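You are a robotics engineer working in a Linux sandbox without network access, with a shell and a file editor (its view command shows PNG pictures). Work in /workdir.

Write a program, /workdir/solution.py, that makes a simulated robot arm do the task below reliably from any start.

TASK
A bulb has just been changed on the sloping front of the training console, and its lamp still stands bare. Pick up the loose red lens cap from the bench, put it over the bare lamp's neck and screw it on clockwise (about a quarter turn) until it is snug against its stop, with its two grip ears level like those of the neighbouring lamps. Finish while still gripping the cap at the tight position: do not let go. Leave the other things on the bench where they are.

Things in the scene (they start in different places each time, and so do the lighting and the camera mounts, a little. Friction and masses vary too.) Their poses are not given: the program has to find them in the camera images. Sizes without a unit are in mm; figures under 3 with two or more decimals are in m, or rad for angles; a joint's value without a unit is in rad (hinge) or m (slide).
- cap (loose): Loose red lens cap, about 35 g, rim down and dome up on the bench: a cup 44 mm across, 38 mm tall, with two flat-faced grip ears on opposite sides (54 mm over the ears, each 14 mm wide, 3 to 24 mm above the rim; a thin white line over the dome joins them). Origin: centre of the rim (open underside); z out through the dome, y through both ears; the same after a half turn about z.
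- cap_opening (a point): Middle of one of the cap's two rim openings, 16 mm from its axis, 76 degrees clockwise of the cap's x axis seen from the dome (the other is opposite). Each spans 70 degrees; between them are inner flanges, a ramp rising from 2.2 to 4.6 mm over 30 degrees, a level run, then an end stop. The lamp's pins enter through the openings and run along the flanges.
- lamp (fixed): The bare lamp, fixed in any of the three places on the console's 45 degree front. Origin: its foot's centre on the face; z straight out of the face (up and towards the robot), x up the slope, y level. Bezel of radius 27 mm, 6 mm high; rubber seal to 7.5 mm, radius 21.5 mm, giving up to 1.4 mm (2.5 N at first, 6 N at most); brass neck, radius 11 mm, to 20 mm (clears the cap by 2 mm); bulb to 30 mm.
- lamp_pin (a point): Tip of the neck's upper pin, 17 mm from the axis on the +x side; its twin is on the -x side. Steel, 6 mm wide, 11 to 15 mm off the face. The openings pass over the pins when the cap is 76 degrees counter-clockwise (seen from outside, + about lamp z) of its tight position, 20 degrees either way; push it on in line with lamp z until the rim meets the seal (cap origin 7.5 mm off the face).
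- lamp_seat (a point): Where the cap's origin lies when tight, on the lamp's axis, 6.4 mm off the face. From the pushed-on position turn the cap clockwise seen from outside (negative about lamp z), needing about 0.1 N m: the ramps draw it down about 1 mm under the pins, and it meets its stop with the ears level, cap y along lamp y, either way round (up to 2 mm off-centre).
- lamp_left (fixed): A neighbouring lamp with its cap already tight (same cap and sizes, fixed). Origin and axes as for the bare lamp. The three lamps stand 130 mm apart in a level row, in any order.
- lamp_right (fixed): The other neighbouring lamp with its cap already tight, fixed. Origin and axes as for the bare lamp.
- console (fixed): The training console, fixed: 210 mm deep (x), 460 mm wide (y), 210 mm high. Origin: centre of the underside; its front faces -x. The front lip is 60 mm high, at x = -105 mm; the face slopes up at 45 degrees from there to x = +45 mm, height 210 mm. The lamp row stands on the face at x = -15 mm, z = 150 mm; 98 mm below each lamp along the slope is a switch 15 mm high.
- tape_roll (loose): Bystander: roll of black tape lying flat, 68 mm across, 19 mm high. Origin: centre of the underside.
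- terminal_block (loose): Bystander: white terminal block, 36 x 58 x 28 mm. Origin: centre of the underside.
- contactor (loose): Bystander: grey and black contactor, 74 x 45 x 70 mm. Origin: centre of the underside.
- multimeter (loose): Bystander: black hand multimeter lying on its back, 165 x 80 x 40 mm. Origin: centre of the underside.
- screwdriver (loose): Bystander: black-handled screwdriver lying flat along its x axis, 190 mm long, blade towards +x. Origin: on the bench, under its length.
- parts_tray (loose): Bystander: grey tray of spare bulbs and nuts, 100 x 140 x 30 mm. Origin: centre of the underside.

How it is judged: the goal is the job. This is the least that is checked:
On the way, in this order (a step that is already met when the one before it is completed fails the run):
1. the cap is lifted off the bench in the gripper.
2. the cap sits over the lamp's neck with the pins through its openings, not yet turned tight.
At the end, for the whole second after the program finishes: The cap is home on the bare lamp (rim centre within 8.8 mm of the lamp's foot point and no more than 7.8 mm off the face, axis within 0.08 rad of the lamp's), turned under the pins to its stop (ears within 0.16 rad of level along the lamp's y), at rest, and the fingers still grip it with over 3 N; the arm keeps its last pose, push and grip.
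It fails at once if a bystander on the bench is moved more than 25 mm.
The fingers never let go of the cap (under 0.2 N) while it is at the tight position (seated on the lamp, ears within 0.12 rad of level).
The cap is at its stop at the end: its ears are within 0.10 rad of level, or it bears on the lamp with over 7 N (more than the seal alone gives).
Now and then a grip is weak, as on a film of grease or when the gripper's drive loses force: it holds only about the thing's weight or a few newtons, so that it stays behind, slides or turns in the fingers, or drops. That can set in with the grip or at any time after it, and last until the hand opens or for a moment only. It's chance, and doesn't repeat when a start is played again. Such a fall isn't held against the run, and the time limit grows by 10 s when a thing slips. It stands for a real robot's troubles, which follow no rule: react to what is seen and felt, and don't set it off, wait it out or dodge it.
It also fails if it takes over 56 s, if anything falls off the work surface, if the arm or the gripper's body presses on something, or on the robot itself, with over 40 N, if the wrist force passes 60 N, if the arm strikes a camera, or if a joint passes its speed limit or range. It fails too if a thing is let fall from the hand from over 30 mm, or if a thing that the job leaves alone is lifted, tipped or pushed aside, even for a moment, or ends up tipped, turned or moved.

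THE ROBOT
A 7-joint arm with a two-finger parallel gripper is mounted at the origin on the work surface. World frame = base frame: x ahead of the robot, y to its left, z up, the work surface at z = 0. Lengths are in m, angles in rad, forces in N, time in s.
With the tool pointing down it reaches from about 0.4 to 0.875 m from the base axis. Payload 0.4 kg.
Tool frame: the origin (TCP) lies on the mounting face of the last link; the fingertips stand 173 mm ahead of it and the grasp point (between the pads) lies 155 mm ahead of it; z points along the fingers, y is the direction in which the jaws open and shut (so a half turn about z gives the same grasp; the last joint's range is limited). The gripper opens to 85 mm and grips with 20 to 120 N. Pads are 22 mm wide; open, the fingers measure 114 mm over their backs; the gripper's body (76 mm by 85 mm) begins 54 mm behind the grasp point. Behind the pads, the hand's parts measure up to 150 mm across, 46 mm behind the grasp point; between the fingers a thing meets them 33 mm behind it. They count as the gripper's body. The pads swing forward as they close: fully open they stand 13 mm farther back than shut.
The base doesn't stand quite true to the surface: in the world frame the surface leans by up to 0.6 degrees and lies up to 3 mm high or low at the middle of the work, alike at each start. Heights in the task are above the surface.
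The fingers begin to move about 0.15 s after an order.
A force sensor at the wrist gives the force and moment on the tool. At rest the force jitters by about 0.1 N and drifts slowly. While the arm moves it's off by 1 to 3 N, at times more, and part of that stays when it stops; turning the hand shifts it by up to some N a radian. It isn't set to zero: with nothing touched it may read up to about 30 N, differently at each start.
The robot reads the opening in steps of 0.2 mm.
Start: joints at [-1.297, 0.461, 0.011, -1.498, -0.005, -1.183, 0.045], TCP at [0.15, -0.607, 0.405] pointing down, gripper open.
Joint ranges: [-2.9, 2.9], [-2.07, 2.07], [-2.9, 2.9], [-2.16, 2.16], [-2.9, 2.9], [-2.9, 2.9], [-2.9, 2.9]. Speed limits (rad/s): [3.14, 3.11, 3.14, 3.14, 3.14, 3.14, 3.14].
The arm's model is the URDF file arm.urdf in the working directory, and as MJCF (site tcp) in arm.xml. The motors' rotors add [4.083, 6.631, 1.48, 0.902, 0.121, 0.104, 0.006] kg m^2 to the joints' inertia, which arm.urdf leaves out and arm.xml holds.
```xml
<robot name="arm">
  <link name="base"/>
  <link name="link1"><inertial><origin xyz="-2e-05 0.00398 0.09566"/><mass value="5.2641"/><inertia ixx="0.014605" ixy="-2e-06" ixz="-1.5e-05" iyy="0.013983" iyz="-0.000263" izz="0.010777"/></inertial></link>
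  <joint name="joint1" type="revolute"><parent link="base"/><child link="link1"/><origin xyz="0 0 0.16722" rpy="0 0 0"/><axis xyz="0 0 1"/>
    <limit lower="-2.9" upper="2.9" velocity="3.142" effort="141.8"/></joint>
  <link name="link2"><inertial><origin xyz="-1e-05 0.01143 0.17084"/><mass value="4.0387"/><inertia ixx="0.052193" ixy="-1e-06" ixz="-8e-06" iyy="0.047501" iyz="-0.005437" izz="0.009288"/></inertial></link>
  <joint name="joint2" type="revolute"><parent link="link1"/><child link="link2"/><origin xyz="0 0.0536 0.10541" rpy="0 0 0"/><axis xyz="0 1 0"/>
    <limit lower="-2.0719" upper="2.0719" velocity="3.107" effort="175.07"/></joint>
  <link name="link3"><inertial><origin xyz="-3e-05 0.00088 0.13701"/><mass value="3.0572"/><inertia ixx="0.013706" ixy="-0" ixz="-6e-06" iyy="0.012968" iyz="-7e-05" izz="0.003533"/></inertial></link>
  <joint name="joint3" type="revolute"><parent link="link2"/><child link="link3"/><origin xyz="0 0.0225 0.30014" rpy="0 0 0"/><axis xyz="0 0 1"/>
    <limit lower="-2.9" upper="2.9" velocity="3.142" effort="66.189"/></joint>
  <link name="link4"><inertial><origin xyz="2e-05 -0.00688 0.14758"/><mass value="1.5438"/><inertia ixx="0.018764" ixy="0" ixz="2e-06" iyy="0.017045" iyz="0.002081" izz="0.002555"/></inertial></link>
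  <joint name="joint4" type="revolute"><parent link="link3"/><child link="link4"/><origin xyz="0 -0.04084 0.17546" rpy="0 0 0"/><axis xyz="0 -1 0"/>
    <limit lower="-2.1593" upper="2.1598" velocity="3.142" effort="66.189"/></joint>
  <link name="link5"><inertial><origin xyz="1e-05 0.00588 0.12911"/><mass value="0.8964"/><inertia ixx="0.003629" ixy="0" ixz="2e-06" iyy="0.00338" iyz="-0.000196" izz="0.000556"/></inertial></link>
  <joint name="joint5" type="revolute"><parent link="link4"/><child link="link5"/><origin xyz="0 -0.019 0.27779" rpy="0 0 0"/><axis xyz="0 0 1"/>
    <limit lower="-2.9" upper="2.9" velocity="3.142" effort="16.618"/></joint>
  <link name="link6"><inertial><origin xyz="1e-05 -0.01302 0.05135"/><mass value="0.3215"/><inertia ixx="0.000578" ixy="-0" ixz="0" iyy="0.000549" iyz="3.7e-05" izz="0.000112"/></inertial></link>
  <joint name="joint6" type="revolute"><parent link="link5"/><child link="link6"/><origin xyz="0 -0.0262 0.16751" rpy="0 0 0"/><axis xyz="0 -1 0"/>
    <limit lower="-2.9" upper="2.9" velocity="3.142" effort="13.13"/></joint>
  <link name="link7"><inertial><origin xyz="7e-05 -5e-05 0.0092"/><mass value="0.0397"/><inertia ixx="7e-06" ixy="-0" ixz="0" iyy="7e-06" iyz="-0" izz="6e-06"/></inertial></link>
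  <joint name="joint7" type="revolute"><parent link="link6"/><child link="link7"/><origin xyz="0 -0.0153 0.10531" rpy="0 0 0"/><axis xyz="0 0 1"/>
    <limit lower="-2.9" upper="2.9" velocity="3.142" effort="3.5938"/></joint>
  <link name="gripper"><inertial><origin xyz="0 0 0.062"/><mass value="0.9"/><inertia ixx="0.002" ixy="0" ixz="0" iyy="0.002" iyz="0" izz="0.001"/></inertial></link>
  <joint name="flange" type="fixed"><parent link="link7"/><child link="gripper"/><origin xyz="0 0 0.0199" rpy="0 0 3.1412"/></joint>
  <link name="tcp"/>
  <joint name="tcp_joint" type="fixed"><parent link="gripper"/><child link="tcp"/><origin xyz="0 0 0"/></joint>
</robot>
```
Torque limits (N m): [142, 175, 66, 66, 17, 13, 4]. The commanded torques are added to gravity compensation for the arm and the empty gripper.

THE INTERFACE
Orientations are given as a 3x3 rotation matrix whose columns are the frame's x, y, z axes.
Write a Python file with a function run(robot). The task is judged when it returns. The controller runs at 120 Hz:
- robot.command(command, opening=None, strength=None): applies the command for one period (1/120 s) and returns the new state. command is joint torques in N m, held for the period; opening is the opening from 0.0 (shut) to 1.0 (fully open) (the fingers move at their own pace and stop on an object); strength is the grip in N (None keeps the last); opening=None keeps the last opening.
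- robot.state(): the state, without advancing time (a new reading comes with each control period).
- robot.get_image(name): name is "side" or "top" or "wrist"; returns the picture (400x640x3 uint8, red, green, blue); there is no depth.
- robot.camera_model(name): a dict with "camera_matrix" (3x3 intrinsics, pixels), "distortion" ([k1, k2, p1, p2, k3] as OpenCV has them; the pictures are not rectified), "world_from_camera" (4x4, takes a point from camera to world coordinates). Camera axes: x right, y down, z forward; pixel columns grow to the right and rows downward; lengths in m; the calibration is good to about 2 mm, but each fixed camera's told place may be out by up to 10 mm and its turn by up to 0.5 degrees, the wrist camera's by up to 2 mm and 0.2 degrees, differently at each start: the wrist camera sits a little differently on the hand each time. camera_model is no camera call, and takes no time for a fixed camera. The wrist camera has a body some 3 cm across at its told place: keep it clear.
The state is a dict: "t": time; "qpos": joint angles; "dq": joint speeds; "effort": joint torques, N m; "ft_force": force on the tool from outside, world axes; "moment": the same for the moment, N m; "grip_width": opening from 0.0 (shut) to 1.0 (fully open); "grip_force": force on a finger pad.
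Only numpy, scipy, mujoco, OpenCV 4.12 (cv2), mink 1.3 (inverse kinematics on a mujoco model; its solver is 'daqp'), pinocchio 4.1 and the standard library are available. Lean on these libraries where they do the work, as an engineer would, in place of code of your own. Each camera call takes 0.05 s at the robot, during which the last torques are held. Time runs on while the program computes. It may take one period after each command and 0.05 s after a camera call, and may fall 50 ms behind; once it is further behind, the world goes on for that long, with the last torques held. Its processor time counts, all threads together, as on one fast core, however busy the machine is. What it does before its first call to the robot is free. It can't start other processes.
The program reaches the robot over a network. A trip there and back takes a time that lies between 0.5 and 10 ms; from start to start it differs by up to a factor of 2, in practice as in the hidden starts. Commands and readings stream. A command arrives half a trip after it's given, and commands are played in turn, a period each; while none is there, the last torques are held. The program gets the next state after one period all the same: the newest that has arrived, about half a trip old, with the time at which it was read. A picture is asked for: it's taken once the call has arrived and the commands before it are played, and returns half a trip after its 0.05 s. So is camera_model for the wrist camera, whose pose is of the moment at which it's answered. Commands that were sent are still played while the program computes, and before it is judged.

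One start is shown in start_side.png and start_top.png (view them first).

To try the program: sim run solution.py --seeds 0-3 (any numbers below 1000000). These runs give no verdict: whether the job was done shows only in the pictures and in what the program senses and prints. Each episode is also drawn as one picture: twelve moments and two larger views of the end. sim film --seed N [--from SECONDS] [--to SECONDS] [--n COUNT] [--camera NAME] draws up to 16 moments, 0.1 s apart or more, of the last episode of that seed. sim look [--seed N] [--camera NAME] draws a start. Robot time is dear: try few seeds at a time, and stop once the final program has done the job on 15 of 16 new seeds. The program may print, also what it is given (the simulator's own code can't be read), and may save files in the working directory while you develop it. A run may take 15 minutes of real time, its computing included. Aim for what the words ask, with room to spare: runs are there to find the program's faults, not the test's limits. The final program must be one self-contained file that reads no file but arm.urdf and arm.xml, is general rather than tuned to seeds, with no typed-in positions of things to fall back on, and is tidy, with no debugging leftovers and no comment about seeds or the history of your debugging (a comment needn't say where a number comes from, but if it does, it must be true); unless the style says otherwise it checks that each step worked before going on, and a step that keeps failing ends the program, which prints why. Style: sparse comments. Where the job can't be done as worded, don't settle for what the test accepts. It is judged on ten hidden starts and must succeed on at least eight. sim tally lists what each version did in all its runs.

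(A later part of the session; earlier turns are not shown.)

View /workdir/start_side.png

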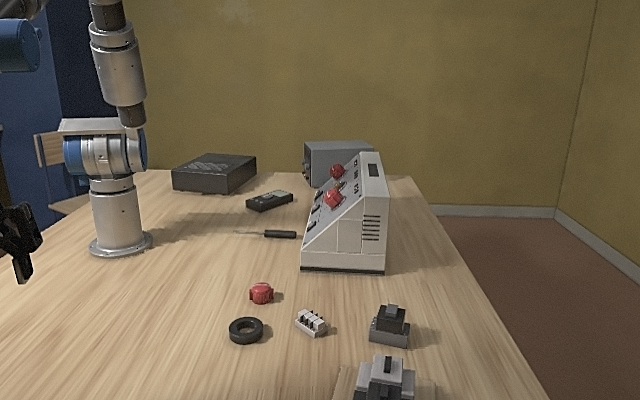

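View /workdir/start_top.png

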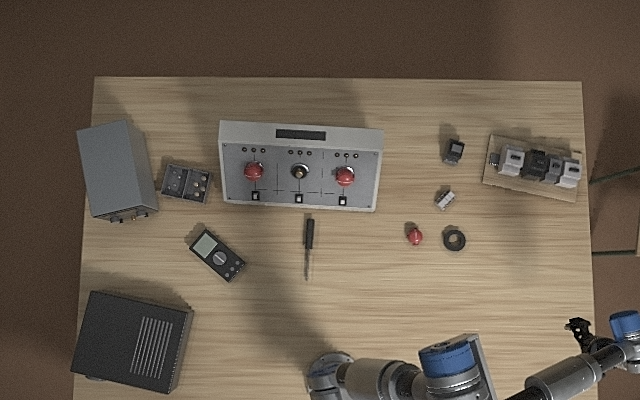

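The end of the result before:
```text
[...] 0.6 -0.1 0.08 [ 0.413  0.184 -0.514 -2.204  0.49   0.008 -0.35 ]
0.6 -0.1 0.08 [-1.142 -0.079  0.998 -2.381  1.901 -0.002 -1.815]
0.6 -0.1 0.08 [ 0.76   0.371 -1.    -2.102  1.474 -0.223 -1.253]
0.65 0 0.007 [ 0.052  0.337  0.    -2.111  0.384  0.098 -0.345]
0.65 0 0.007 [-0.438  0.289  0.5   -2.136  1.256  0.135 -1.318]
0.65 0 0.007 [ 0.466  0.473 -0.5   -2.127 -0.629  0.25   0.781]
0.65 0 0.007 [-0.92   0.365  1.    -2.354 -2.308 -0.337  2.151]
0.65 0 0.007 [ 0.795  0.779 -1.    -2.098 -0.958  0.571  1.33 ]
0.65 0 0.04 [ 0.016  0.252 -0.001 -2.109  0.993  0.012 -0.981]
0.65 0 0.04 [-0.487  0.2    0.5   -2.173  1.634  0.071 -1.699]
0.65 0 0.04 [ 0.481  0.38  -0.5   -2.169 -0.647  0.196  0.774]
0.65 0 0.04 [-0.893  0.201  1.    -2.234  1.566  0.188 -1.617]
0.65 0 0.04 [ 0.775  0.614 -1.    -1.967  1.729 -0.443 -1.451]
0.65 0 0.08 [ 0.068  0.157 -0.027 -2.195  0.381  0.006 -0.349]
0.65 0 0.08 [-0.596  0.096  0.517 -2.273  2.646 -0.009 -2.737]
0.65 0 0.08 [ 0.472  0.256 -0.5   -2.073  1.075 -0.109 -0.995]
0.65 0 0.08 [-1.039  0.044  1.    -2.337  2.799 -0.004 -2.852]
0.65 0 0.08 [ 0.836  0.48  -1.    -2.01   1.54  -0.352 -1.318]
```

```bash
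cd /workdir; cat > k2.py <<'E'
import numpy as np,mujoco
from scipy.optimize import least_squares
from scipy.spatial.transform import Rotation as Rot
np.set_printoptions(precision=2,suppress=True,linewidth=150)
m=mujoco.MjModel.from_xml_path('arm.xml'); d=mujoco.MjData(m)
def fk(q):
    d.qpos[:]=q;mujoco.mj_kinematics(m,d);return d.site_xpos[0].copy(),d.site_xmat[0].reshape(3,3).copy()
def sv(q):
    fk(q);mujoco.mj_comPos(m,d);J=np.zeros((6,7));mujoco.mj_jacSite(m,d,J[:3],J[3:],0);J[3:]*=.3;return np.linalg.svd(J)[1][-1]
def ik(p,R,q3,q0):
    def f(q):
        a,b=fk(q);return np.r_[a-p,.3*Rot.from_matrix(b@R.T).as_rotvec(),.1*(q[2]-q3)]
    r=least_squares(f,q0);return r.x,round(np.abs(r.fun).max(),4),round(sv(r.x),3),d.xpos[3].copy()
for x,y,yaw in [(.6,-.05,-.2),(.6,0.05,0),(.6,.05,.2),(.6,.2,.2),(.62,-.05,.2),(.68,.25,-.2)]:
  for q3 in [-1,-1.3,-1.6]:
   for back in [.007,.06]:
    Rz=Rot.from_euler('z',yaw).as_matrix();z=Rz@[-.7071,0,.7071];xx=Rz@[.7071,0,.7071]
    p=np.array([x,y,.15])+z*(back+.178);R=np.c_[xx,np.cross(-z,xx),-z]
    print(x,y,yaw,back,*ik(p,R,q3,[.9,.7,q3,-2,1.8,-.5,-1.5]))
for p in [(.43,-.33,.18),(.46,-.2,.18),(.55,-.32,.18),(.46,-.2,.35)]:
  for q3 in [0,-.6,-1.2]:
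    print(p,*ik(np.array(p),np.diag([1.,-1,-1]),q3,[-.5-q3*.7,.5,q3,-1.8,-q3*.7,-1,0]))
E
python k2.py
```

```text
0.6 -0.05 -0.2 0.007 [ 0.76  0.63 -1.   -2.04  1.89 -0.34 -1.49] 0.0 0.049 [0.08 0.18 0.52]
0.6 -0.05 -0.2 0.06 [ 0.87  0.44 -1.   -2.09  1.55 -0.18 -1.21] 0.0 0.029 [0.03 0.15 0.54]
0.6 -0.05 -0.2 0.007 [ 0.9   0.94 -1.3  -2.02  1.93 -0.65 -1.3 ] 0.0 0.088 [0.09 0.24 0.45]
0.6 -0.05 -0.2 0.06 [ 1.01  0.73 -1.3  -2.08  1.75 -0.48 -1.23] 0.0 0.066 [0.04 0.21 0.5 ]
0.6 -0.05 -0.2 0.007 [ 0.9   1.38 -1.6  -2.03  2.08 -1.08 -1.12] 0.0 0.142 [0.12 0.28 0.33]
0.6 -0.05 -0.2 0.06 [ 1.    1.2  -1.6  -2.08  1.93 -0.97 -1.13] 0.0 0.127 [0.09 0.28 0.38]
0.6 0.05 0 0.007 [ 0.9   0.63 -1.   -2.04  1.9  -0.37 -1.53] 0.0 0.053 [0.05 0.19 0.52]
0.6 0.05 0 0.06 [ 1.    0.44 -1.   -2.09  1.61 -0.22 -1.31] 0.0 0.032 [0.   0.15 0.54]
0.6 0.05 0 0.007 [ 1.05  0.94 -1.3  -2.03  1.95 -0.68 -1.35] 0.0 0.093 [0.05 0.25 0.45]
0.6 0.05 0 0.06 [ 1.15  0.73 -1.3  -2.08  1.77 -0.52 -1.3 ] 0.0 0.071 [0.01 0.21 0.5 ]
0.6 0.05 0 0.007 [ 1.05  1.38 -1.6  -2.03  2.09 -1.12 -1.16] 0.0 0.146 [0.08 0.29 0.33]
0.6 0.05 0 0.06 [ 1.14  1.19 -1.6  -2.08  1.95 -1.   -1.19] 0.0 0.131 [0.05 0.29 0.38]
0.6 0.05 0.2 0.007 [ 0.79  0.63 -1.   -2.04  1.87 -0.6  -1.73] 0.0 0.082 [0.07 0.18 0.52]
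0.6 0.05 0.2 0.06 [ 0.85  0.44 -1.   -2.09  1.67 -0.47 -1.63] 0.0 0.064 [0.03 0.15 0.54]
0.6 0.05 0.2 0.007 [ 0.93  0.94 -1.3  -2.02  1.97 -0.9  -1.6 ] 0.0 0.121 [0.08 0.24 0.45]
0.6 0.05 0.2 0.06 [ 1.    0.73 -1.3  -2.08  1.82 -0.76 -1.59] 0.0 0.102 [0.04 0.21 0.5 ]
0.6 0.05 0.2 0.007 [ 0.94  1.37 -1.6  -2.03  2.15 -1.33 -1.41] 0.0 0.168 [0.11 0.28 0.33]
0.6 0.05 0.2 0.06 [ 1.    1.18 -1.6  -2.08  2.01 -1.24 -1.47] 0.0 0.157 [0.09 0.27 0.39]
0.6 0.2 0.2 0.007 [ 1.14  0.69 -1.   -1.96  1.82 -0.36 -1.38] 0.0 0.051 [0.01 0.21 0.5 ]
0.6 0.2 0.2 0.06 [ 1.23  0.52 -1.   -2.02  1.53 -0.24 -1.15] 0.0 0.037 [-0.02  0.17  0.53]
0.6 0.2 0.2 0.007 [ 1.27  1.   -1.3  -1.95  1.91 -0.67 -1.23] 0.0 0.093 [0.   0.26 0.44]
0.6 0.2 0.2 0.06 [ 1.36  0.81 -1.3  -2.01  1.74 -0.54 -1.18] 0.0 0.076 [-0.03  0.23  0.48]
0.6 0.2 0.2 0.007 [ 1.27  1.4  -1.6  -1.95  2.07 -1.08 -1.07] 0.0 0.144 [0.01 0.31 0.32]
0.6 0.2 0.2 0.06 [ 1.36  1.24 -1.6  -2.01  1.94 -0.99 -1.09] 0.0 0.133 [-0.01  0.29  0.37]
0.62 -0.05 0.2 0.007 [ 0.53  0.69 -1.   -1.96  1.8  -0.79 -1.8 ] 0.0 0.109 [0.13 0.16 0.5 ]
0.62 -0.05 0.2 0.06 [ 0.55  0.52 -1.   -2.01  1.65 -0.71 -1.75] 0.0 0.098 [0.09 0.14 0.53]
0.62 -0.05 0.2 0.007 [ 0.65  0.99 -1.3  -1.95  1.96 -1.1  -1.71] 0.0 0.148 [0.15 0.21 0.44]
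0.62 -0.05 0.2 0.06 [ 0.68  0.81 -1.3  -2.    1.82 -1.01 -1.72] 0.0 0.136 [0.12 0.2  0.48]
0.62 -0.05 0.2 0.007 [ 0.66  1.39 -1.6  -1.96  2.18 -1.49 -1.55] 0.0 0.189 [0.19 0.24 0.33]
0.62 -0.05 0.2 0.06 [ 0.68  1.23 -1.6  -2.01  2.04 -1.45 -1.61] 0.0 0.182 [0.17 0.24 0.37]
0.68 0.25 -0.2 0.007 [ 1.17  0.89 -1.   -1.79  4.04  0.21 -3.14] 0.0 0.085 [0.02 0.24 0.46]
0.68 0.25 -0.2 0.06 [ 1.23  0.76 -1.   -1.8   3.51  0.26 -2.68] 0.0 0.127 [-0.    0.22  0.49]
0.68 0.25 -0.2 0.007 [ 1.3   1.22 -1.3  -1.62  1.25 -0.52 -0.04] 0.0 0.108 [0.   0.29 0.38]
0.68 0.25 -0.2 0.06 [ 1.39  1.12 -1.3  -1.67  1.07 -0.5   0.09] 0.0 0.121 [-0.03  0.28  0.4 ]
0.68 0.25 -0.2 0.007 [ 1.29  1.51 -1.6  -1.61  1.63 -0.82 -0.17] 0.0 0.129 [0.01 0.31 0.29]
0.68 0.25 -0.2 0.06 [ 1.38  1.42 -1.6  -1.66  1.5  -0.8  -0.12] 0.0 0.133 [-0.02  0.31  0.32]
(0.43, -0.33, 0.18) [-0.61  0.61 -0.   -1.88 -0.   -0.64 -0.61] 0.0 0.154 [ 0.19 -0.04  0.52]
(0.43, -0.33, 0.18) [-0.18  0.82 -0.6  -1.74  0.63 -0.78 -1.1 ] 0.0 0.168 [0.23 0.03 0.48]
(0.43, -0.33, 0.18) [ 0.07  1.26 -1.2  -1.66  1.27 -1.19 -1.47] 0.0 0.188 [0.28 0.1  0.36]
(0.46, -0.2, 0.18) [-0.36  0.56  0.   -1.99  0.   -0.59 -0.36] 0.0 0.142 [0.18 0.01 0.53]
(0.46, -0.2, 0.18) [ 0.09  0.77 -0.6  -1.85  0.63 -0.72 -0.87] 0.0 0.158 [0.2  0.09 0.49]
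(0.46, -0.2, 0.18) [ 0.36  1.23 -1.2  -1.77  1.28 -1.16 -1.28] 0.0 0.184 [0.24 0.17 0.37]
(0.55, -0.32, 0.18) [-0.49  0.75  0.   -1.62  0.   -0.78 -0.49] 0.0 0.184 [ 0.22 -0.03  0.49]
(0.55, -0.32, 0.18) [-0.12  0.95 -0.6  -1.48  0.62 -0.91 -0.91] 0.0 0.179 [0.25 0.05 0.45]
(0.55, -0.32, 0.18) [ 0.08  1.33 -1.2  -1.4   1.25 -1.26 -1.22] 0.0 0.19 [0.28 0.1  0.34]
(0.46, -0.2, 0.35) [-0.36  0.29  0.   -1.89  0.   -0.97 -0.36] 0.0 0.168 [0.11 0.04 0.56]
(0.46, -0.2, 0.35) [ 0.11  0.45 -0.6  -1.78  0.3  -1.   -0.6 ] 0.0 0.177 [0.12 0.09 0.54]
(0.46, -0.2, 0.35) [ 0.4   0.85 -1.2  -1.69  0.84 -1.22 -1.01] 0.0 0.205 [0.18 0.16 0.47]
```

```bash
cd /workdir; cat > core.py <<'E'
import cv2
import mink
import mujoco
import numpy as np
from scipy.spatial.transform import Rotation
DT=1/120
def pose(R,p):
    T=np.eye(4);T[:3,:3]=R;T[:3,3]=p;return T
def rot(axis,a): return Rotation.from_euler(axis,a).as_matrix()
class Arm:
    def __init__(s,robot):
        s.m=mujoco.MjModel.from_xml_path('arm.xml'); s.d=mujoco.MjData(s.m)
        s.cfg=mink.Configuration(s.m)
        s.task=mink.FrameTask('tcp','site',1.0,0.3,lm_damping=0.1)
        s.post=mink.PostureTask(s.m,[1e-3,1e-3,1,1e-3,1e-3,1e-3,1e-3])
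        s.lim=[mink.ConfigurationLimit(s.m,min_distance_from_limits=0.03)]
        s.robot=robot; s.s=robot.state(); s.q=s.s['qpos'].copy(); s.v=np.zeros(7); s.I=np.zeros(7); s.log=[]
        s.M=np.zeros((7,7)); s.fr=np.zeros(7)
    def fk(s,q):
        s.d.qpos[:]=q;mujoco.mj_kinematics(s.m,s.d);return pose(s.d.site_xmat[0].reshape(3,3),s.d.site_xpos[0])
    def ik(s,T,q,n=40):
        s.cfg.update(q);s.post.set_target(q);s.task.set_target(mink.SE3.from_matrix(T))
        for _ in range(n):
            v=mink.solve_ik(s.cfg,[s.task,s.post],1.0,'daqp',1e-6,limits=s.lim); s.cfg.integrate_inplace(v,1.0)
            if np.abs(v).max()<1e-4:break
        return s.cfg.q.copy()
    def step(s,q,v=np.zeros(7),a=np.zeros(7),**kw):
        d=s.d;d.qpos[:]=s.s['qpos'];d.qvel[:]=v
        mujoco.mj_forward(s.m,d);mujoco.mj_fullM(s.m,d,s.M) if 0 else None
        for i in range(7): mujoco.mj_mulM(s.m,d,s.M[i],np.eye(7)[i])
        e=q-s.s['qpos'];w=20
        K=s.M+np.diag([0,0,0,0,.03,.03,.008])
        s.I+=K@e*w*w*4*DT
        tau=s.M@a+K@(w*w*e+1.6*w*(v-s.s['dq']))+s.I+d.qfrc_bias
        s.q=q
        s.s=s.robot.command(tau,**kw)
        s.log.append(np.r_[s.s['t'],q,v,a,s.s['qpos'],s.s['dq'],tau,s.s['ft_force'],s.s['moment'],s.s['grip_width'],s.s['grip_force'],s.s['effort']])
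    def hold(s,t,**kw):
        for _ in range(int(t/DT)): s.step(s.q,**kw)
    def move(s,q1,T):
        q0=s.q.copy();n=int(T/DT)
        for i in range(1,n+1):
            u=i/n;D=q1-q0
            s.step(q0+D*(10*u**3-15*u**4+6*u**5),D*30*u*u*(1-u)**2/T,D*60*u*(1-u)*(1-2*u)/T/T)
E
cat > p2.py <<'E'
import pickle
exec(open('core.py').read())
np.set_printoptions(precision=4,suppress=True,linewidth=150)
def run(robot):
    A=Arm(robot);A.m.opt.gravity[:]=0;shots=[]
    def shot(n):
        A.hold(.5);im=robot.get_image('wrist');c=robot.camera_model('wrist');A.hold(DT*1.1);shots.append((n,im,c,A.fk(A.s['qpos'])))
        print(n,A.q,A.q-A.s['qpos']);print(np.linalg.inv(shots[-1][3])@c['world_from_camera'])
    cap=np.array([.543,-.315,0]);D=np.diag([1.,-1,-1])
    def go(T,seed,t): A.move(A.ik(T,np.array(seed,float)),t)
    go(pose(D,cap+[-.02,0,.30]),[.1,1,-1,-1.5,1,-1.2,-1],2.5);shot('cap_hi')
    go(pose(D,cap+[-.02,0,.24]),A.q,1);shot('cap_lo')
    go(pose(D@rot('z',1.5),cap+[0,0,.24]),A.q,1.5);shot('cap_lo2')
    go(pose(D,cap+[0,0,.45]),A.q,1.5)
    Rz=rot('z',.2);L=pose(Rz@rot('y',-np.pi/4),[.617,.25,.15])
    def at(x,y,z,a): return L@pose(rot('z',a)@D,[x,y,z+.173])
    go(at(0,0,.15,0),[1.2,1.1,-1.4,-2,1.9,-.8,-1.2],3);shot('l0')
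    go(at(-.03,0,.07,0),A.q,1.5);shot('l1')
    go(at(0,0,.07,np.pi+1.33),A.q+[0,0,0,0,0,0,1.8],2);shot('l2')
    go(at(0,-.13,.07,np.pi+1.33),A.q,1.5);shot('l3')
    A.hold(1,opening=.635);shot('l4')
    A.hold(1,opening=0,strength=60);shot('l5')
    pickle.dump((shots,np.array(A.log)),open('d/p2.pkl','wb'))
E
cat core.py > p2r.py; grep -v '^exec' p2.py >> p2r.py; sim run p2r.py --seeds 1
```

```text
seed 1: ran (22.98 s)
  peaks (forces smoothed over 0.04 s; joint_speed as a share of its limit): {'wrist_N': 0.71, 'joint_speed': 0.63}
  printed:
    cap_hi [ 0.0614  0.9528 -1.     -1.4517  0.8296 -1.1935 -1.0551] [-0.0004 -0.0003  0.0007  0.0001 -0.0005 -0.0002  0.0035]
    [[ 0.0003 -0.9604 -0.2787  0.0708]
     [ 1.      0.0004 -0.0003 -0.0169]
     [ 0.0004 -0.2787  0.9604  0.0318]
     [ 0.      0.      0.      1.    ]]
    cap_lo [ 0.0589  1.0502 -1.     -1.4796  0.9356 -1.1357 -1.1193] [-0.0001 -0.0002  0.0006  0.     -0.0005  0.0001  0.0012]
    [[ 0.0003 -0.9604 -0.2787  0.0709]
     [ 1.      0.0004 -0.0003 -0.0169]
     [ 0.0004 -0.2787  0.9604  0.0318]
     [ 0.      0.      0.      1.    ]]
    cap_lo2 [ 0.0551  1.072  -1.     -1.4294  0.9393 -1.1567  0.4122] [-0.     -0.      0.0006 -0.0001 -0.0024  0.0001 -0.0148]
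    [[ 0.0006 -0.9604 -0.2785  0.0709]
     [ 1.      0.0005  0.0002 -0.0168]
     [-0.0001 -0.2785  0.9604  0.0318]
     [ 0.      0.      0.      1.    ]]
    l0 [ 1.6421  0.7165 -1.4    -1.9977  1.3119 -0.4333 -0.6953] [-0.0004  0.      0.0002  0.0002 -0.0003 -0.0004 -0.0004]
    [[ 0.0004 -0.9604 -0.2787  0.0709]
     [ 1.      0.0005 -0.0003 -0.0169]
     [ 0.0004 -0.2787  0.9604  0.0318]
     [ 0.      0.      0.      1.    ]]
    l1 [ 1.4587  1.034  -1.4    -1.9891  1.8324 -0.6621 -1.049 ] [ 0.0002 -0.0004 -0.      0.0001 -0.0011  0.0003  0.0035]
    [[ 0.0004 -0.9604 -0.2788  0.0708]
     [ 1.      0.0004 -0.0002 -0.0169]
     [ 0.0003 -0.2788  0.9604  0.0318]
     [ 0.      0.      0.      1.    ]]
    l2 [ 1.4297  1.0043 -1.4    -1.9257  1.7396 -0.6541  0.8334] [ 0.     -0.      0.0005 -0.      0.0001  0.0003 -0.0099]
    [[ 0.0003 -0.9604 -0.2787  0.0709]
     [ 1.      0.0004 -0.0003 -0.0169]
     [ 0.0004 -0.2787  0.9604  0.0318]
     [ 0.      0.      0.      1.    ]]
    l3 [ 1.1336  0.9538 -1.4    -1.9698  1.859  -0.8364  0.4745] [ 0.0002  0.0001  0.0005  0.     -0.0003  0.0007  0.0035]
    [[ 0.0004 -0.9604 -0.2787  0.0708]
     [ 1.      0.0005 -0.0002 -0.0169]
     [ 0.0004 -0.2787  0.9604  0.0318]
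     [ 0.      0.      0.      1.    ]]
    l4 [ 1.1336  0.9538 -1.4    -1.9698  1.859  -0.8364  0.4745] [ 0.0002  0.0001 -0.0001  0.     -0.0003  0.0007  0.0035]
    [[ 0.0004 -0.9604 -0.2787  0.0708]
     [ 1.      0.0004 -0.0003 -0.0169]
     [ 0.0004 -0.2787  0.9604  0.0318]
     [ 0.      0.      0.      1.    ]]
    l5 [ 1.1336  0.9538 -1.4    -1.9698  1.859  -0.8364  0.4745] [ 0.0002  0.0001 -0.0001  0.     -0.0003  0.0007  0.0035]
    [[ 0.0004 -0.9604 -0.2788  0.0708]
     [ 1.      0.0004 -0.0002 -0.0169]
     [ 0.0004 -0.2788  0.9604  0.0318]
     [ 0.      0.      0.      1.    ]]
seed 1 drawn, picture: /workdir/pics/film_2_1.png
1 run
```

```bash
cd /workdir; python -c "
import pickle,cv2,numpy as np
S,L=pickle.load(open('d/p2.pkl','rb'))
I=[s[1][...,::-1] for s in S]+[np.zeros_like(S[0][1])]
cv2.imwrite('m.png',np.vstack([np.hstack(I[i:i+3]) for i in (0,3,6)]))
np.set_printoptions(precision=3,suppress=True,linewidth=170)
q,v,a,qm,dq,tau=[L[:,1+7*i:8+7*i] for i in range(6)]
print(np.abs(q-qm).max(0), np.diff(L[:,0]).max())
import mujoco
m=mujoco.MjModel.from_xml_path('arm.xml');m.opt.gravity[:]=0;d=mujoco.MjData(m)
r=[]
for i in range(len(L)):
  d.qpos[:]=qm[i];d.qvel[:]=v[i];d.qacc[:]=a[i];mujoco.mj_inverse(m,d);r.append(tau[i]-d.qfrc_inverse)
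r=np.array(r)
for j in range(7):
  k=np.abs(dq[:,j])>.03;X=np.c_[np.sign(dq[k,j]),dq[k,j],np.ones(k.sum())];c=np.linalg.lstsq(X,r[k,j])[0];print(j,c,np.std(r[k,j]-X@c),k.sum())
print(L[::60][:,[0,43,44,45,46,47,48,49,50]])
"; python -c "import matplotlib"
```

View /workdir/m.png

```text
[0.008 0.005 0.007 0.009 0.017 0.013 0.034] 0.07500000000000284
0 [7.052 4.181 0.171] 0.47204115863077056 874
1 [12.723  8.759  0.136] 0.8932613606163341 947
2 [ 1.628  2.123 -1.628] 0.17616264695033274 538
3 [ 2.839  1.228 -0.034] 0.17895445197164447 899
4 [ 0.758  0.272 -0.   ] 0.03803570055749165 1163
5 [0.513 0.191 0.004] 0.03328328692354568 810
6 [0.144 0.149 0.   ] 0.004956106762886047 1336
[[ 0.008  0.86  -5.39  -2.451  0.012 -0.014  0.016  0.999  0.   ]
 [ 0.508  0.271 -4.815 -1.233 -0.035  0.016  0.013  0.999  0.   ]
 [ 1.008  0.519 -5.808 -1.994 -0.096  0.021 -0.028  0.999  0.   ]
 [ 1.508  1.342 -4.252 -2.383 -0.074 -0.003 -0.047  0.999  0.   ]
 [ 2.008  1.684 -3.757 -2.687  0.005 -0.008 -0.047  0.999  0.   ]
 [ 2.508  0.984 -3.616 -2.453 -0.012  0.038 -0.057  0.999  0.   ]
 [ 3.075  1.064 -3.666 -2.424 -0.013  0.046 -0.057  0.999  0.   ]
 [ 3.575  1.236 -3.856 -2.726 -0.007  0.03  -0.042  0.999  0.   ]
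 [ 4.075  1.104 -3.796 -2.391 -0.017  0.037 -0.064  0.999  0.   ]
 [ 4.575  1.241 -3.736 -2.327 -0.011  0.034 -0.068  0.999  0.   ]
 [ 5.142  1.522 -4.416 -1.97  -0.006  0.032 -0.032  0.999  0.   ]
 [ 5.642  1.564 -4.98  -2.599  0.007  0.009  0.003  0.999  0.   ]
 [ 6.142  0.497 -5.378 -2.322  0.01  -0.011  0.041  0.999  0.   ]
 [ 6.642  0.469 -5.335 -2.314  0.016 -0.011  0.025  0.999  0.   ]
 [ 7.208  0.394 -5.155 -3.487  0.007 -0.005  0.01   0.999  0.   ]
 [ 7.708  1.557 -4.483 -1.842 -0.012  0.011 -0.042  0.999  0.   ]
 [ 8.208  1.288 -3.66  -2.379 -0.006  0.023 -0.047  0.999  0.   ]
 [ 8.708  1.047 -4.486 -2.457 -0.029  0.05  -0.071  0.999  0.   ]
 [ 9.208  1.439 -4.038 -1.179 -0.013  0.122 -0.054  0.999  0.   ]
 [ 9.708  1.258 -3.261 -1.254  0.014  0.279 -0.056  0.999  0.   ]
 [10.208  0.604 -3.907 -1.014 -0.006  0.421 -0.04   0.999  0.   ]
 [10.708  0.046 -3.968 -1.457 -0.036  0.489 -0.047  0.999  0.   ]
 [11.208  0.343 -3.797 -1.882 -0.058  0.475 -0.056  0.999  0.   ]
 [11.708  0.419 -3.813 -1.999 -0.06   0.483 -0.06   0.999  0.   ]
 [12.275  0.213 -3.621 -1.785 -0.046  0.481 -0.056  0.999  0.   ]
 [12.775 -0.    -4.027 -1.548 -0.039  0.476 -0.05   0.999  0.   ]
 [13.275  0.015 -3.925 -1.83  -0.06   0.491 -0.072  0.999  0.   ]
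 [13.775  0.142 -3.752 -1.77  -0.061  0.486 -0.051  0.999  0.   ]
 [14.342 -0.118 -4.168 -1.377 -0.07   0.479 -0.072  0.999  0.   ]
 [14.842  0.469 -4.461 -1.426 -0.064  0.466 -0.051  0.999  0.   ]
 [15.342  0.154 -5.871 -2.825 -0.089  0.449 -0.025  0.999  0.   ]
 [15.842 -0.288 -5.654 -2.624 -0.105  0.451 -0.008  0.999  0.   ]
 [16.342 -0.311 -5.564 -2.638 -0.108  0.445 -0.015  0.999  0.   ]
 [16.908  0.335 -5.468 -2.587 -0.09   0.462  0.012  0.999  0.   ]
 [17.408 -0.327 -6.149 -2.76  -0.122  0.44  -0.005  0.999  0.   ]
 [17.908  0.137 -5.331 -2.309 -0.109  0.447 -0.003  0.999  0.   ]
 [18.408 -0.022 -5.38  -2.267 -0.114  0.44  -0.005  0.999  0.   ]
 [18.975 -0.053 -5.375 -2.291 -0.1    0.452  0.01   0.634  0.   ]
 [19.475  0.07  -5.31  -2.351 -0.106  0.458  0.005  0.634  0.   ]
 [19.975 -0.037 -5.504 -2.331 -0.111  0.459  0.001  0.634  0.   ]
 [20.542  0.018 -5.41  -2.321 -0.111  0.458 -0.004  0.159  0.   ]
 [21.042 -0.162 -5.488 -2.211 -0.112  0.458 -0.005  0.     0.   ]
 [21.542  0.03  -5.509 -2.308 -0.11   0.458 -0.015  0.     0.   ]]
Traceback (most recent call last):
  File "<string>", line 1, in <module>
    import matplotlib
ModuleNotFoundError: No module named 'matplotlib'
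```

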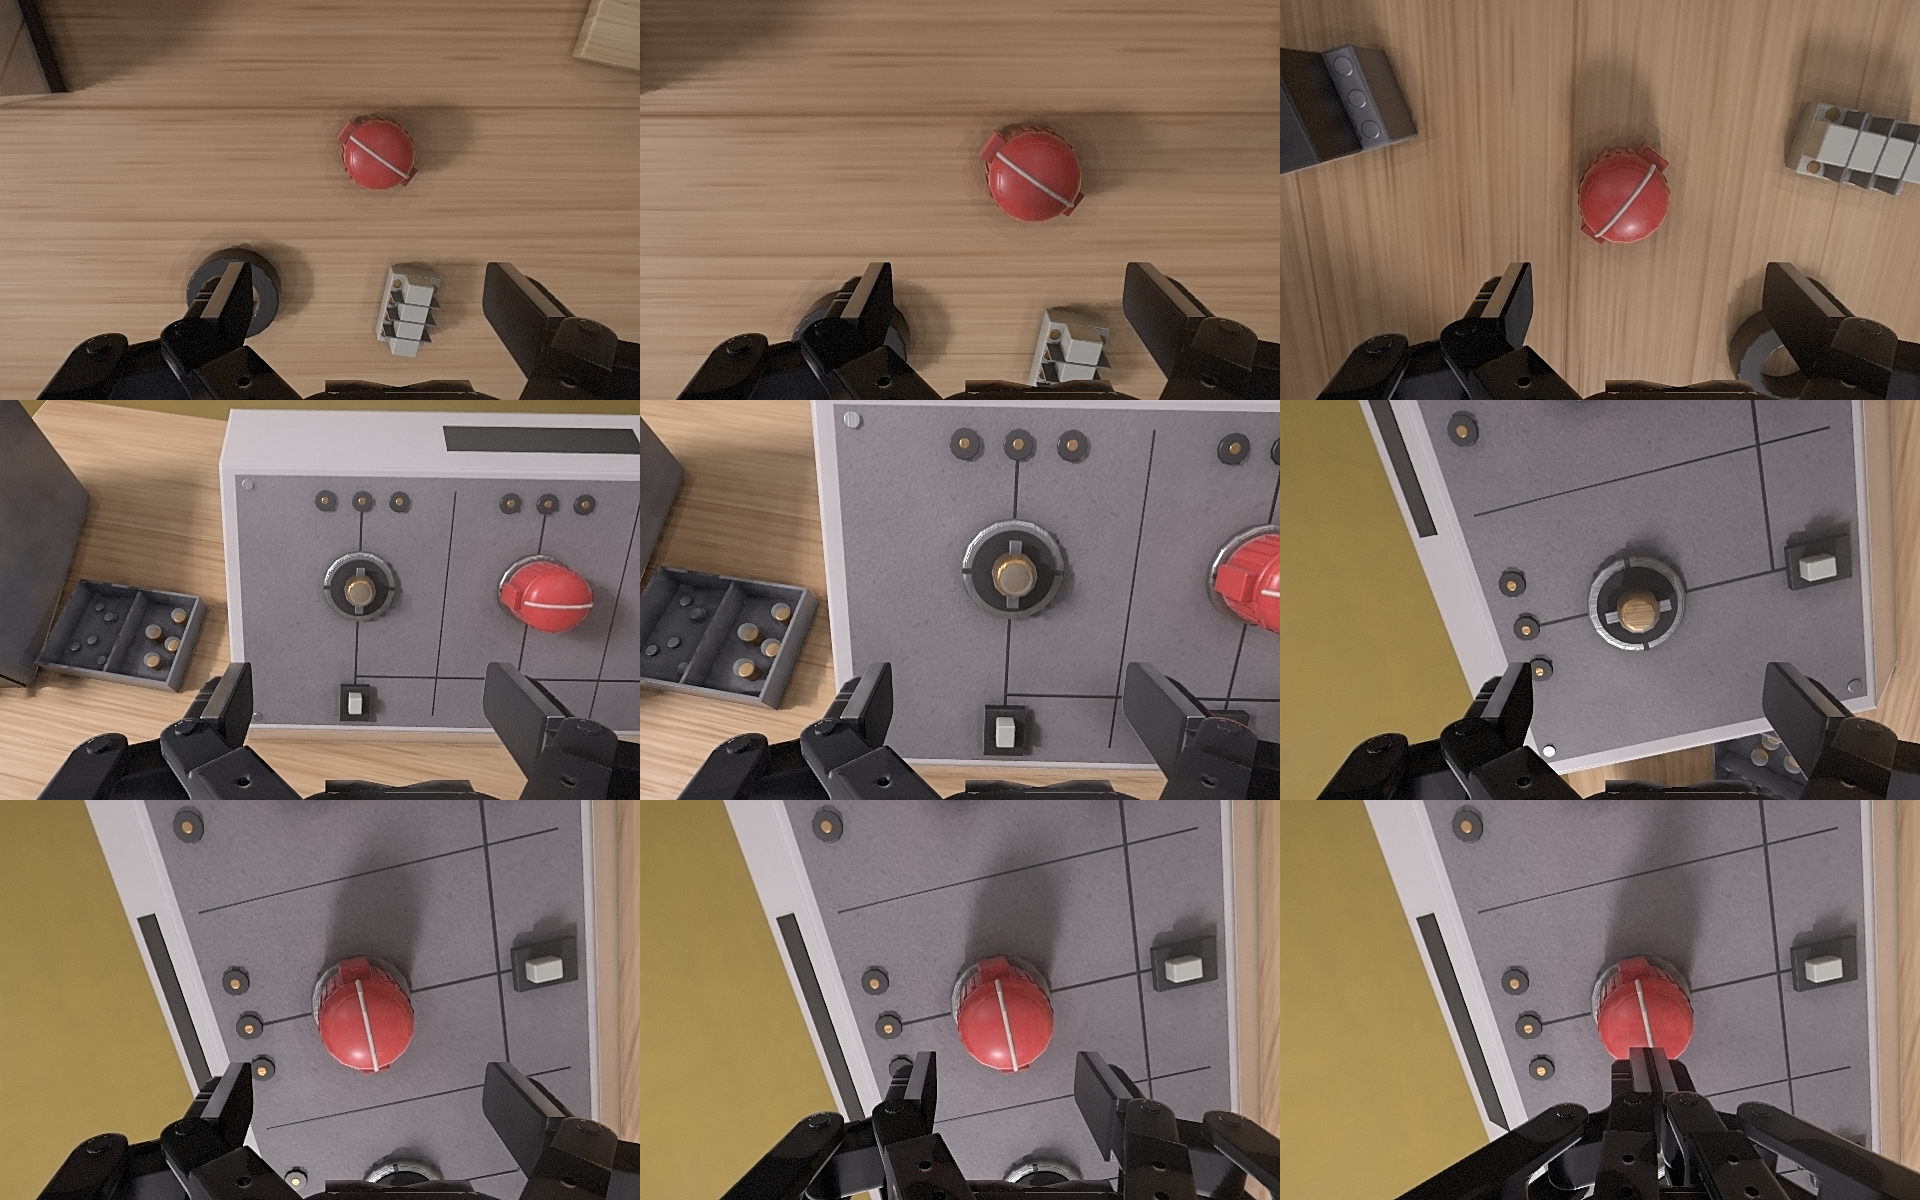

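```bash
cd /workdir; python -c "
import pickle,cv2,numpy as np
S,L=pickle.load(open('d/p2.pkl','rb'))
C=[(1,393,172),(2,345,195),(3,545,195),(4,373,170),(5,357,203),(6,363,215)]
I=[cv2.resize(S[i][1][y-65:y+65,x-65:x+65,::-1],None,fx=4,fy=4,interpolation=cv2.INTER_CUBIC) for i,x,y in C]
cv2.imwrite('m.png',np.vstack([np.hstack(I[i:i+3]) for i in (0,3)]))
print(S[1][1][170,335:460:3]); print(S[4][1][185,315:435:2,1])
I=[cv2.resize(cv2.imread(f'pics/look_{i}.png')[100:260,190:490],None,fx=2,fy=2,interpolation=cv2.INTER_CUBIC) for i in range(1,7)]
cv2.imwrite('m2.png',np.vstack([np.hstack(I[i:i+2]) for i in (0,2,4)]))
"
```

View /workdir/m.png

View /workdir/m2.png

```text
[[132  99  77]
 [131  98  77]
 [132 100  79]
 [130  91  74]
 [114  56  46]
 [161  80  74]
 [175  77  73]
 [172  74  72]
 [176  83  82]
 [167  80  79]
 [167  83  83]
 [163  79  79]
 [152  75  74]
 [129  73  72]
 [195 166 164]
 [161 138 135]
 [107  63  60]
 [131  62  60]
 [145  65  64]
 [145  64  64]
 [142  62  61]
 [141  61  60]
 [145  65  64]
 [142  63  62]
 [132  55  54]
 [129  53  51]
 [129  55  53]
 [124  51  50]
 [119  48  46]
 [120  50  47]
 [114  44  40]
 [110  42  37]
 [105  39  34]
 [101  38  32]
 [101  44  35]
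 [109  68  56]
 [ 85  60  46]
 [ 89  67  52]
 [ 93  71  56]
 [ 91  69  53]
 [ 93  70  53]
 [ 97  74  57]]
[121 117 111 110 108 101 109 102  90  86  58  62  59  65  55  54  54  59
  49  36 143  94 109 131 127 114 119 115 113 112 112 107 112 109 101 100
 103 130  81  80  30  37  37  38  40  32  34  36  41  72  72  73  74  57
  59  64  67  73  78  86]
```

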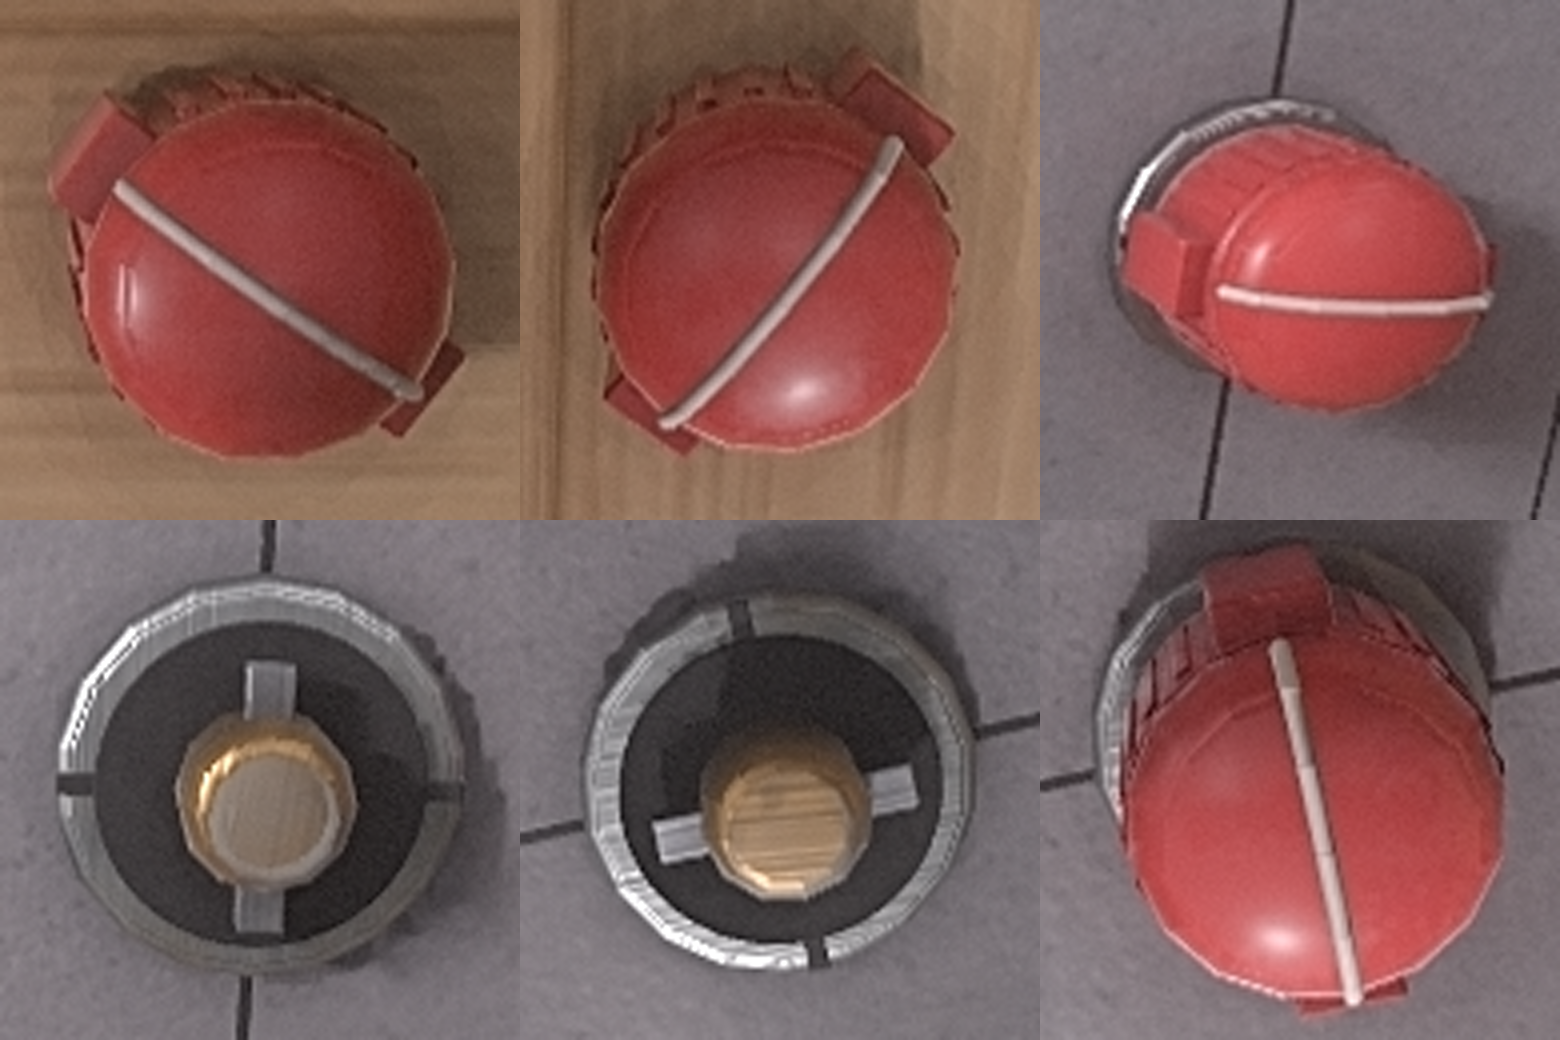

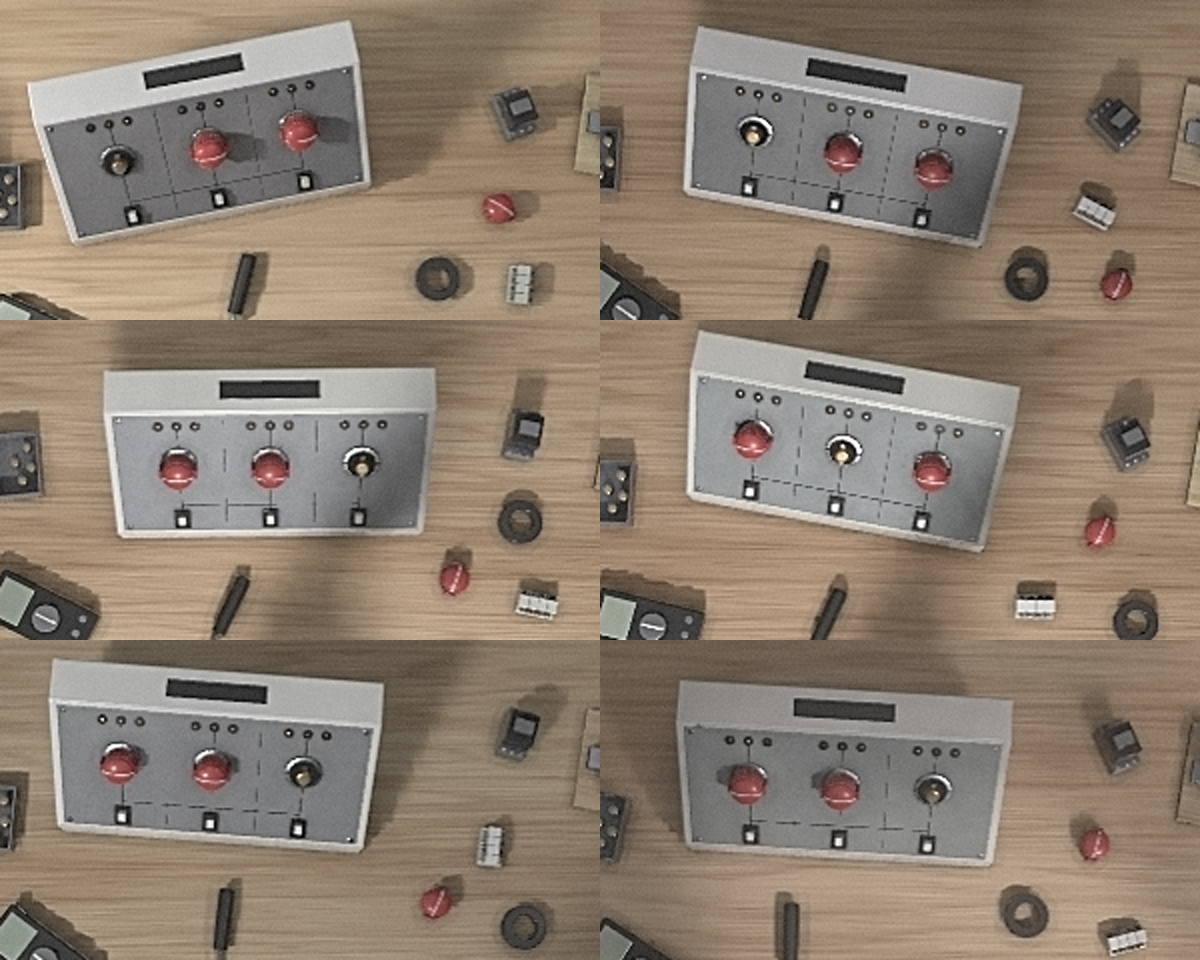

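```bash
cd /workdir; cat > v1.py <<'E'
import pickle,time
exec(open('core.py').read())
from scipy.optimize import least_squares
from scipy.ndimage import map_coordinates,gaussian_filter1d
np.set_printoptions(precision=2,suppress=True,linewidth=150)
S,Lg=pickle.load(open('d/p2.pkl','rb'))
def proj(s,P,off=np.zeros(3)):
    c=s[2];T=c['world_from_camera'];p=(P-T[:3,3]-s[3][:3,:3]@off)@T[:3,:3];n=p[...,:2]/p[...,2:];n=n*(1+c['distortion'][0]*(n**2).sum(-1,keepdims=True))
    K=c['camera_matrix'];return n*K[0,0]+K[:2,2]
def rays(s,uv):
    c=s[2];n=cv2.undistortPoints(np.array(uv,float).reshape(-1,1,2),c['camera_matrix'],c['distortion'])[:,0];return np.c_[n,np.ones(len(n))]@c['world_from_camera'][:3,:3].T
R=rot('z',.2)@rot('y',-np.pi/4)
def seal(s,p):
    a=np.linspace(0,2*np.pi,90,endpoint=False);U=np.c_[np.cos(a),np.sin(a),0*a]@R.T
    g=np.log(cv2.cvtColor(s[1],cv2.COLOR_RGB2GRAY)+10.)
    g=cv2.cvtColor(s[1],cv2.COLOR_RGB2GRAY)*1.
    C=s[2]['world_from_camera'][:3,3]
    for w in [.004,.002,.0015]:
        r=.0215+np.arange(-w,w,.0001);h=np.where(U@(C-p)>.0215,.006,.0075)
        P=p+U[:,None]*r[None,:,None]+h[:,None,None]*R[:,2];uv=proj(s,P)
        G=gaussian_filter1d(map_coordinates(g,[uv[...,1],uv[...,0]],order=1),3,axis=1,order=1);k=G.argmax(1);e=uv[np.arange(90),k];D=rays(s,e)
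        def f(p,off=np.zeros(3),rad=.0215):
            c=C+s[3][:3,:3]@off
            t=(h+(p-c)@R[:,2])/(D@R[:,2]);X=(c+D*t[:,None]-p)@R;return (np.hypot(X[:,0],X[:,1])-rad)*1e3
        o=least_squares(f,p,loss='cauchy',f_scale=.2,x_scale=1e-3);p=o.x
    return p,f,np.median(np.abs(o.fun))
F=[]
for i,uv in [(3,(360,187)),(4,(373,174)),(5,(357,203))]:
    s=S[i];D=rays(s,uv)[0];C=s[2]['world_from_camera'][:3,3];p0=np.array([.617,.25,.15]);t=((p0-C)@R[:,2]+.007)/(D@R[:,2]);p=C+D*t-.007*R[:,2]
    p,f,e=seal(s,p);print(p*1e3,p@R*1e3,e);F.append(f)
o=least_squares(lambda x:np.concatenate([f(x[:3],np.r_[x[3:5],0],x[5]) for f in F]),np.r_[p,0,0,.0215],loss='cauchy',f_scale=.2,x_scale=1e-3);print(o.x*1e3,o.x[:3]@R*1e3,np.median(np.abs(o.fun)))
I=[]
for s in S[:4]+S[6:7]:
    im=s[1].astype(np.float32);r,g,b=im.transpose(2,0,1)
    red=(r-2*g+b)/(r+g+b+30)
    th=cv2.morphologyEx(g,cv2.MORPH_TOPHAT,np.ones((9,9)))
    I.append(np.hstack([np.clip(red*800+60,0,255),np.clip(th*3,0,255)])[80:300])
cv2.imwrite('m.png',np.vstack(I))
E
python v1.py
```

View /workdir/m.png

```text
[611.35 242.42 151.75] [ 565.03  116.13 -350.42] 0.09362864743834264
[611.24 242.34 152.31] [ 565.34  116.07 -349.94] 0.05005112651510803
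[613.8  241.16 154.34] [ 568.38  114.41 -350.11] 0.0030885994281460577
[610.39 240.03 154.57   0.14   2.39  21.23] [ 566.02  113.99 -347.43] 0.07556645866836458
[ WARN:0@0.740] global loadsave.cpp:1063 imwrite_ Unsupported depth image for selected encoder is fallbacked to CV_8U.
```

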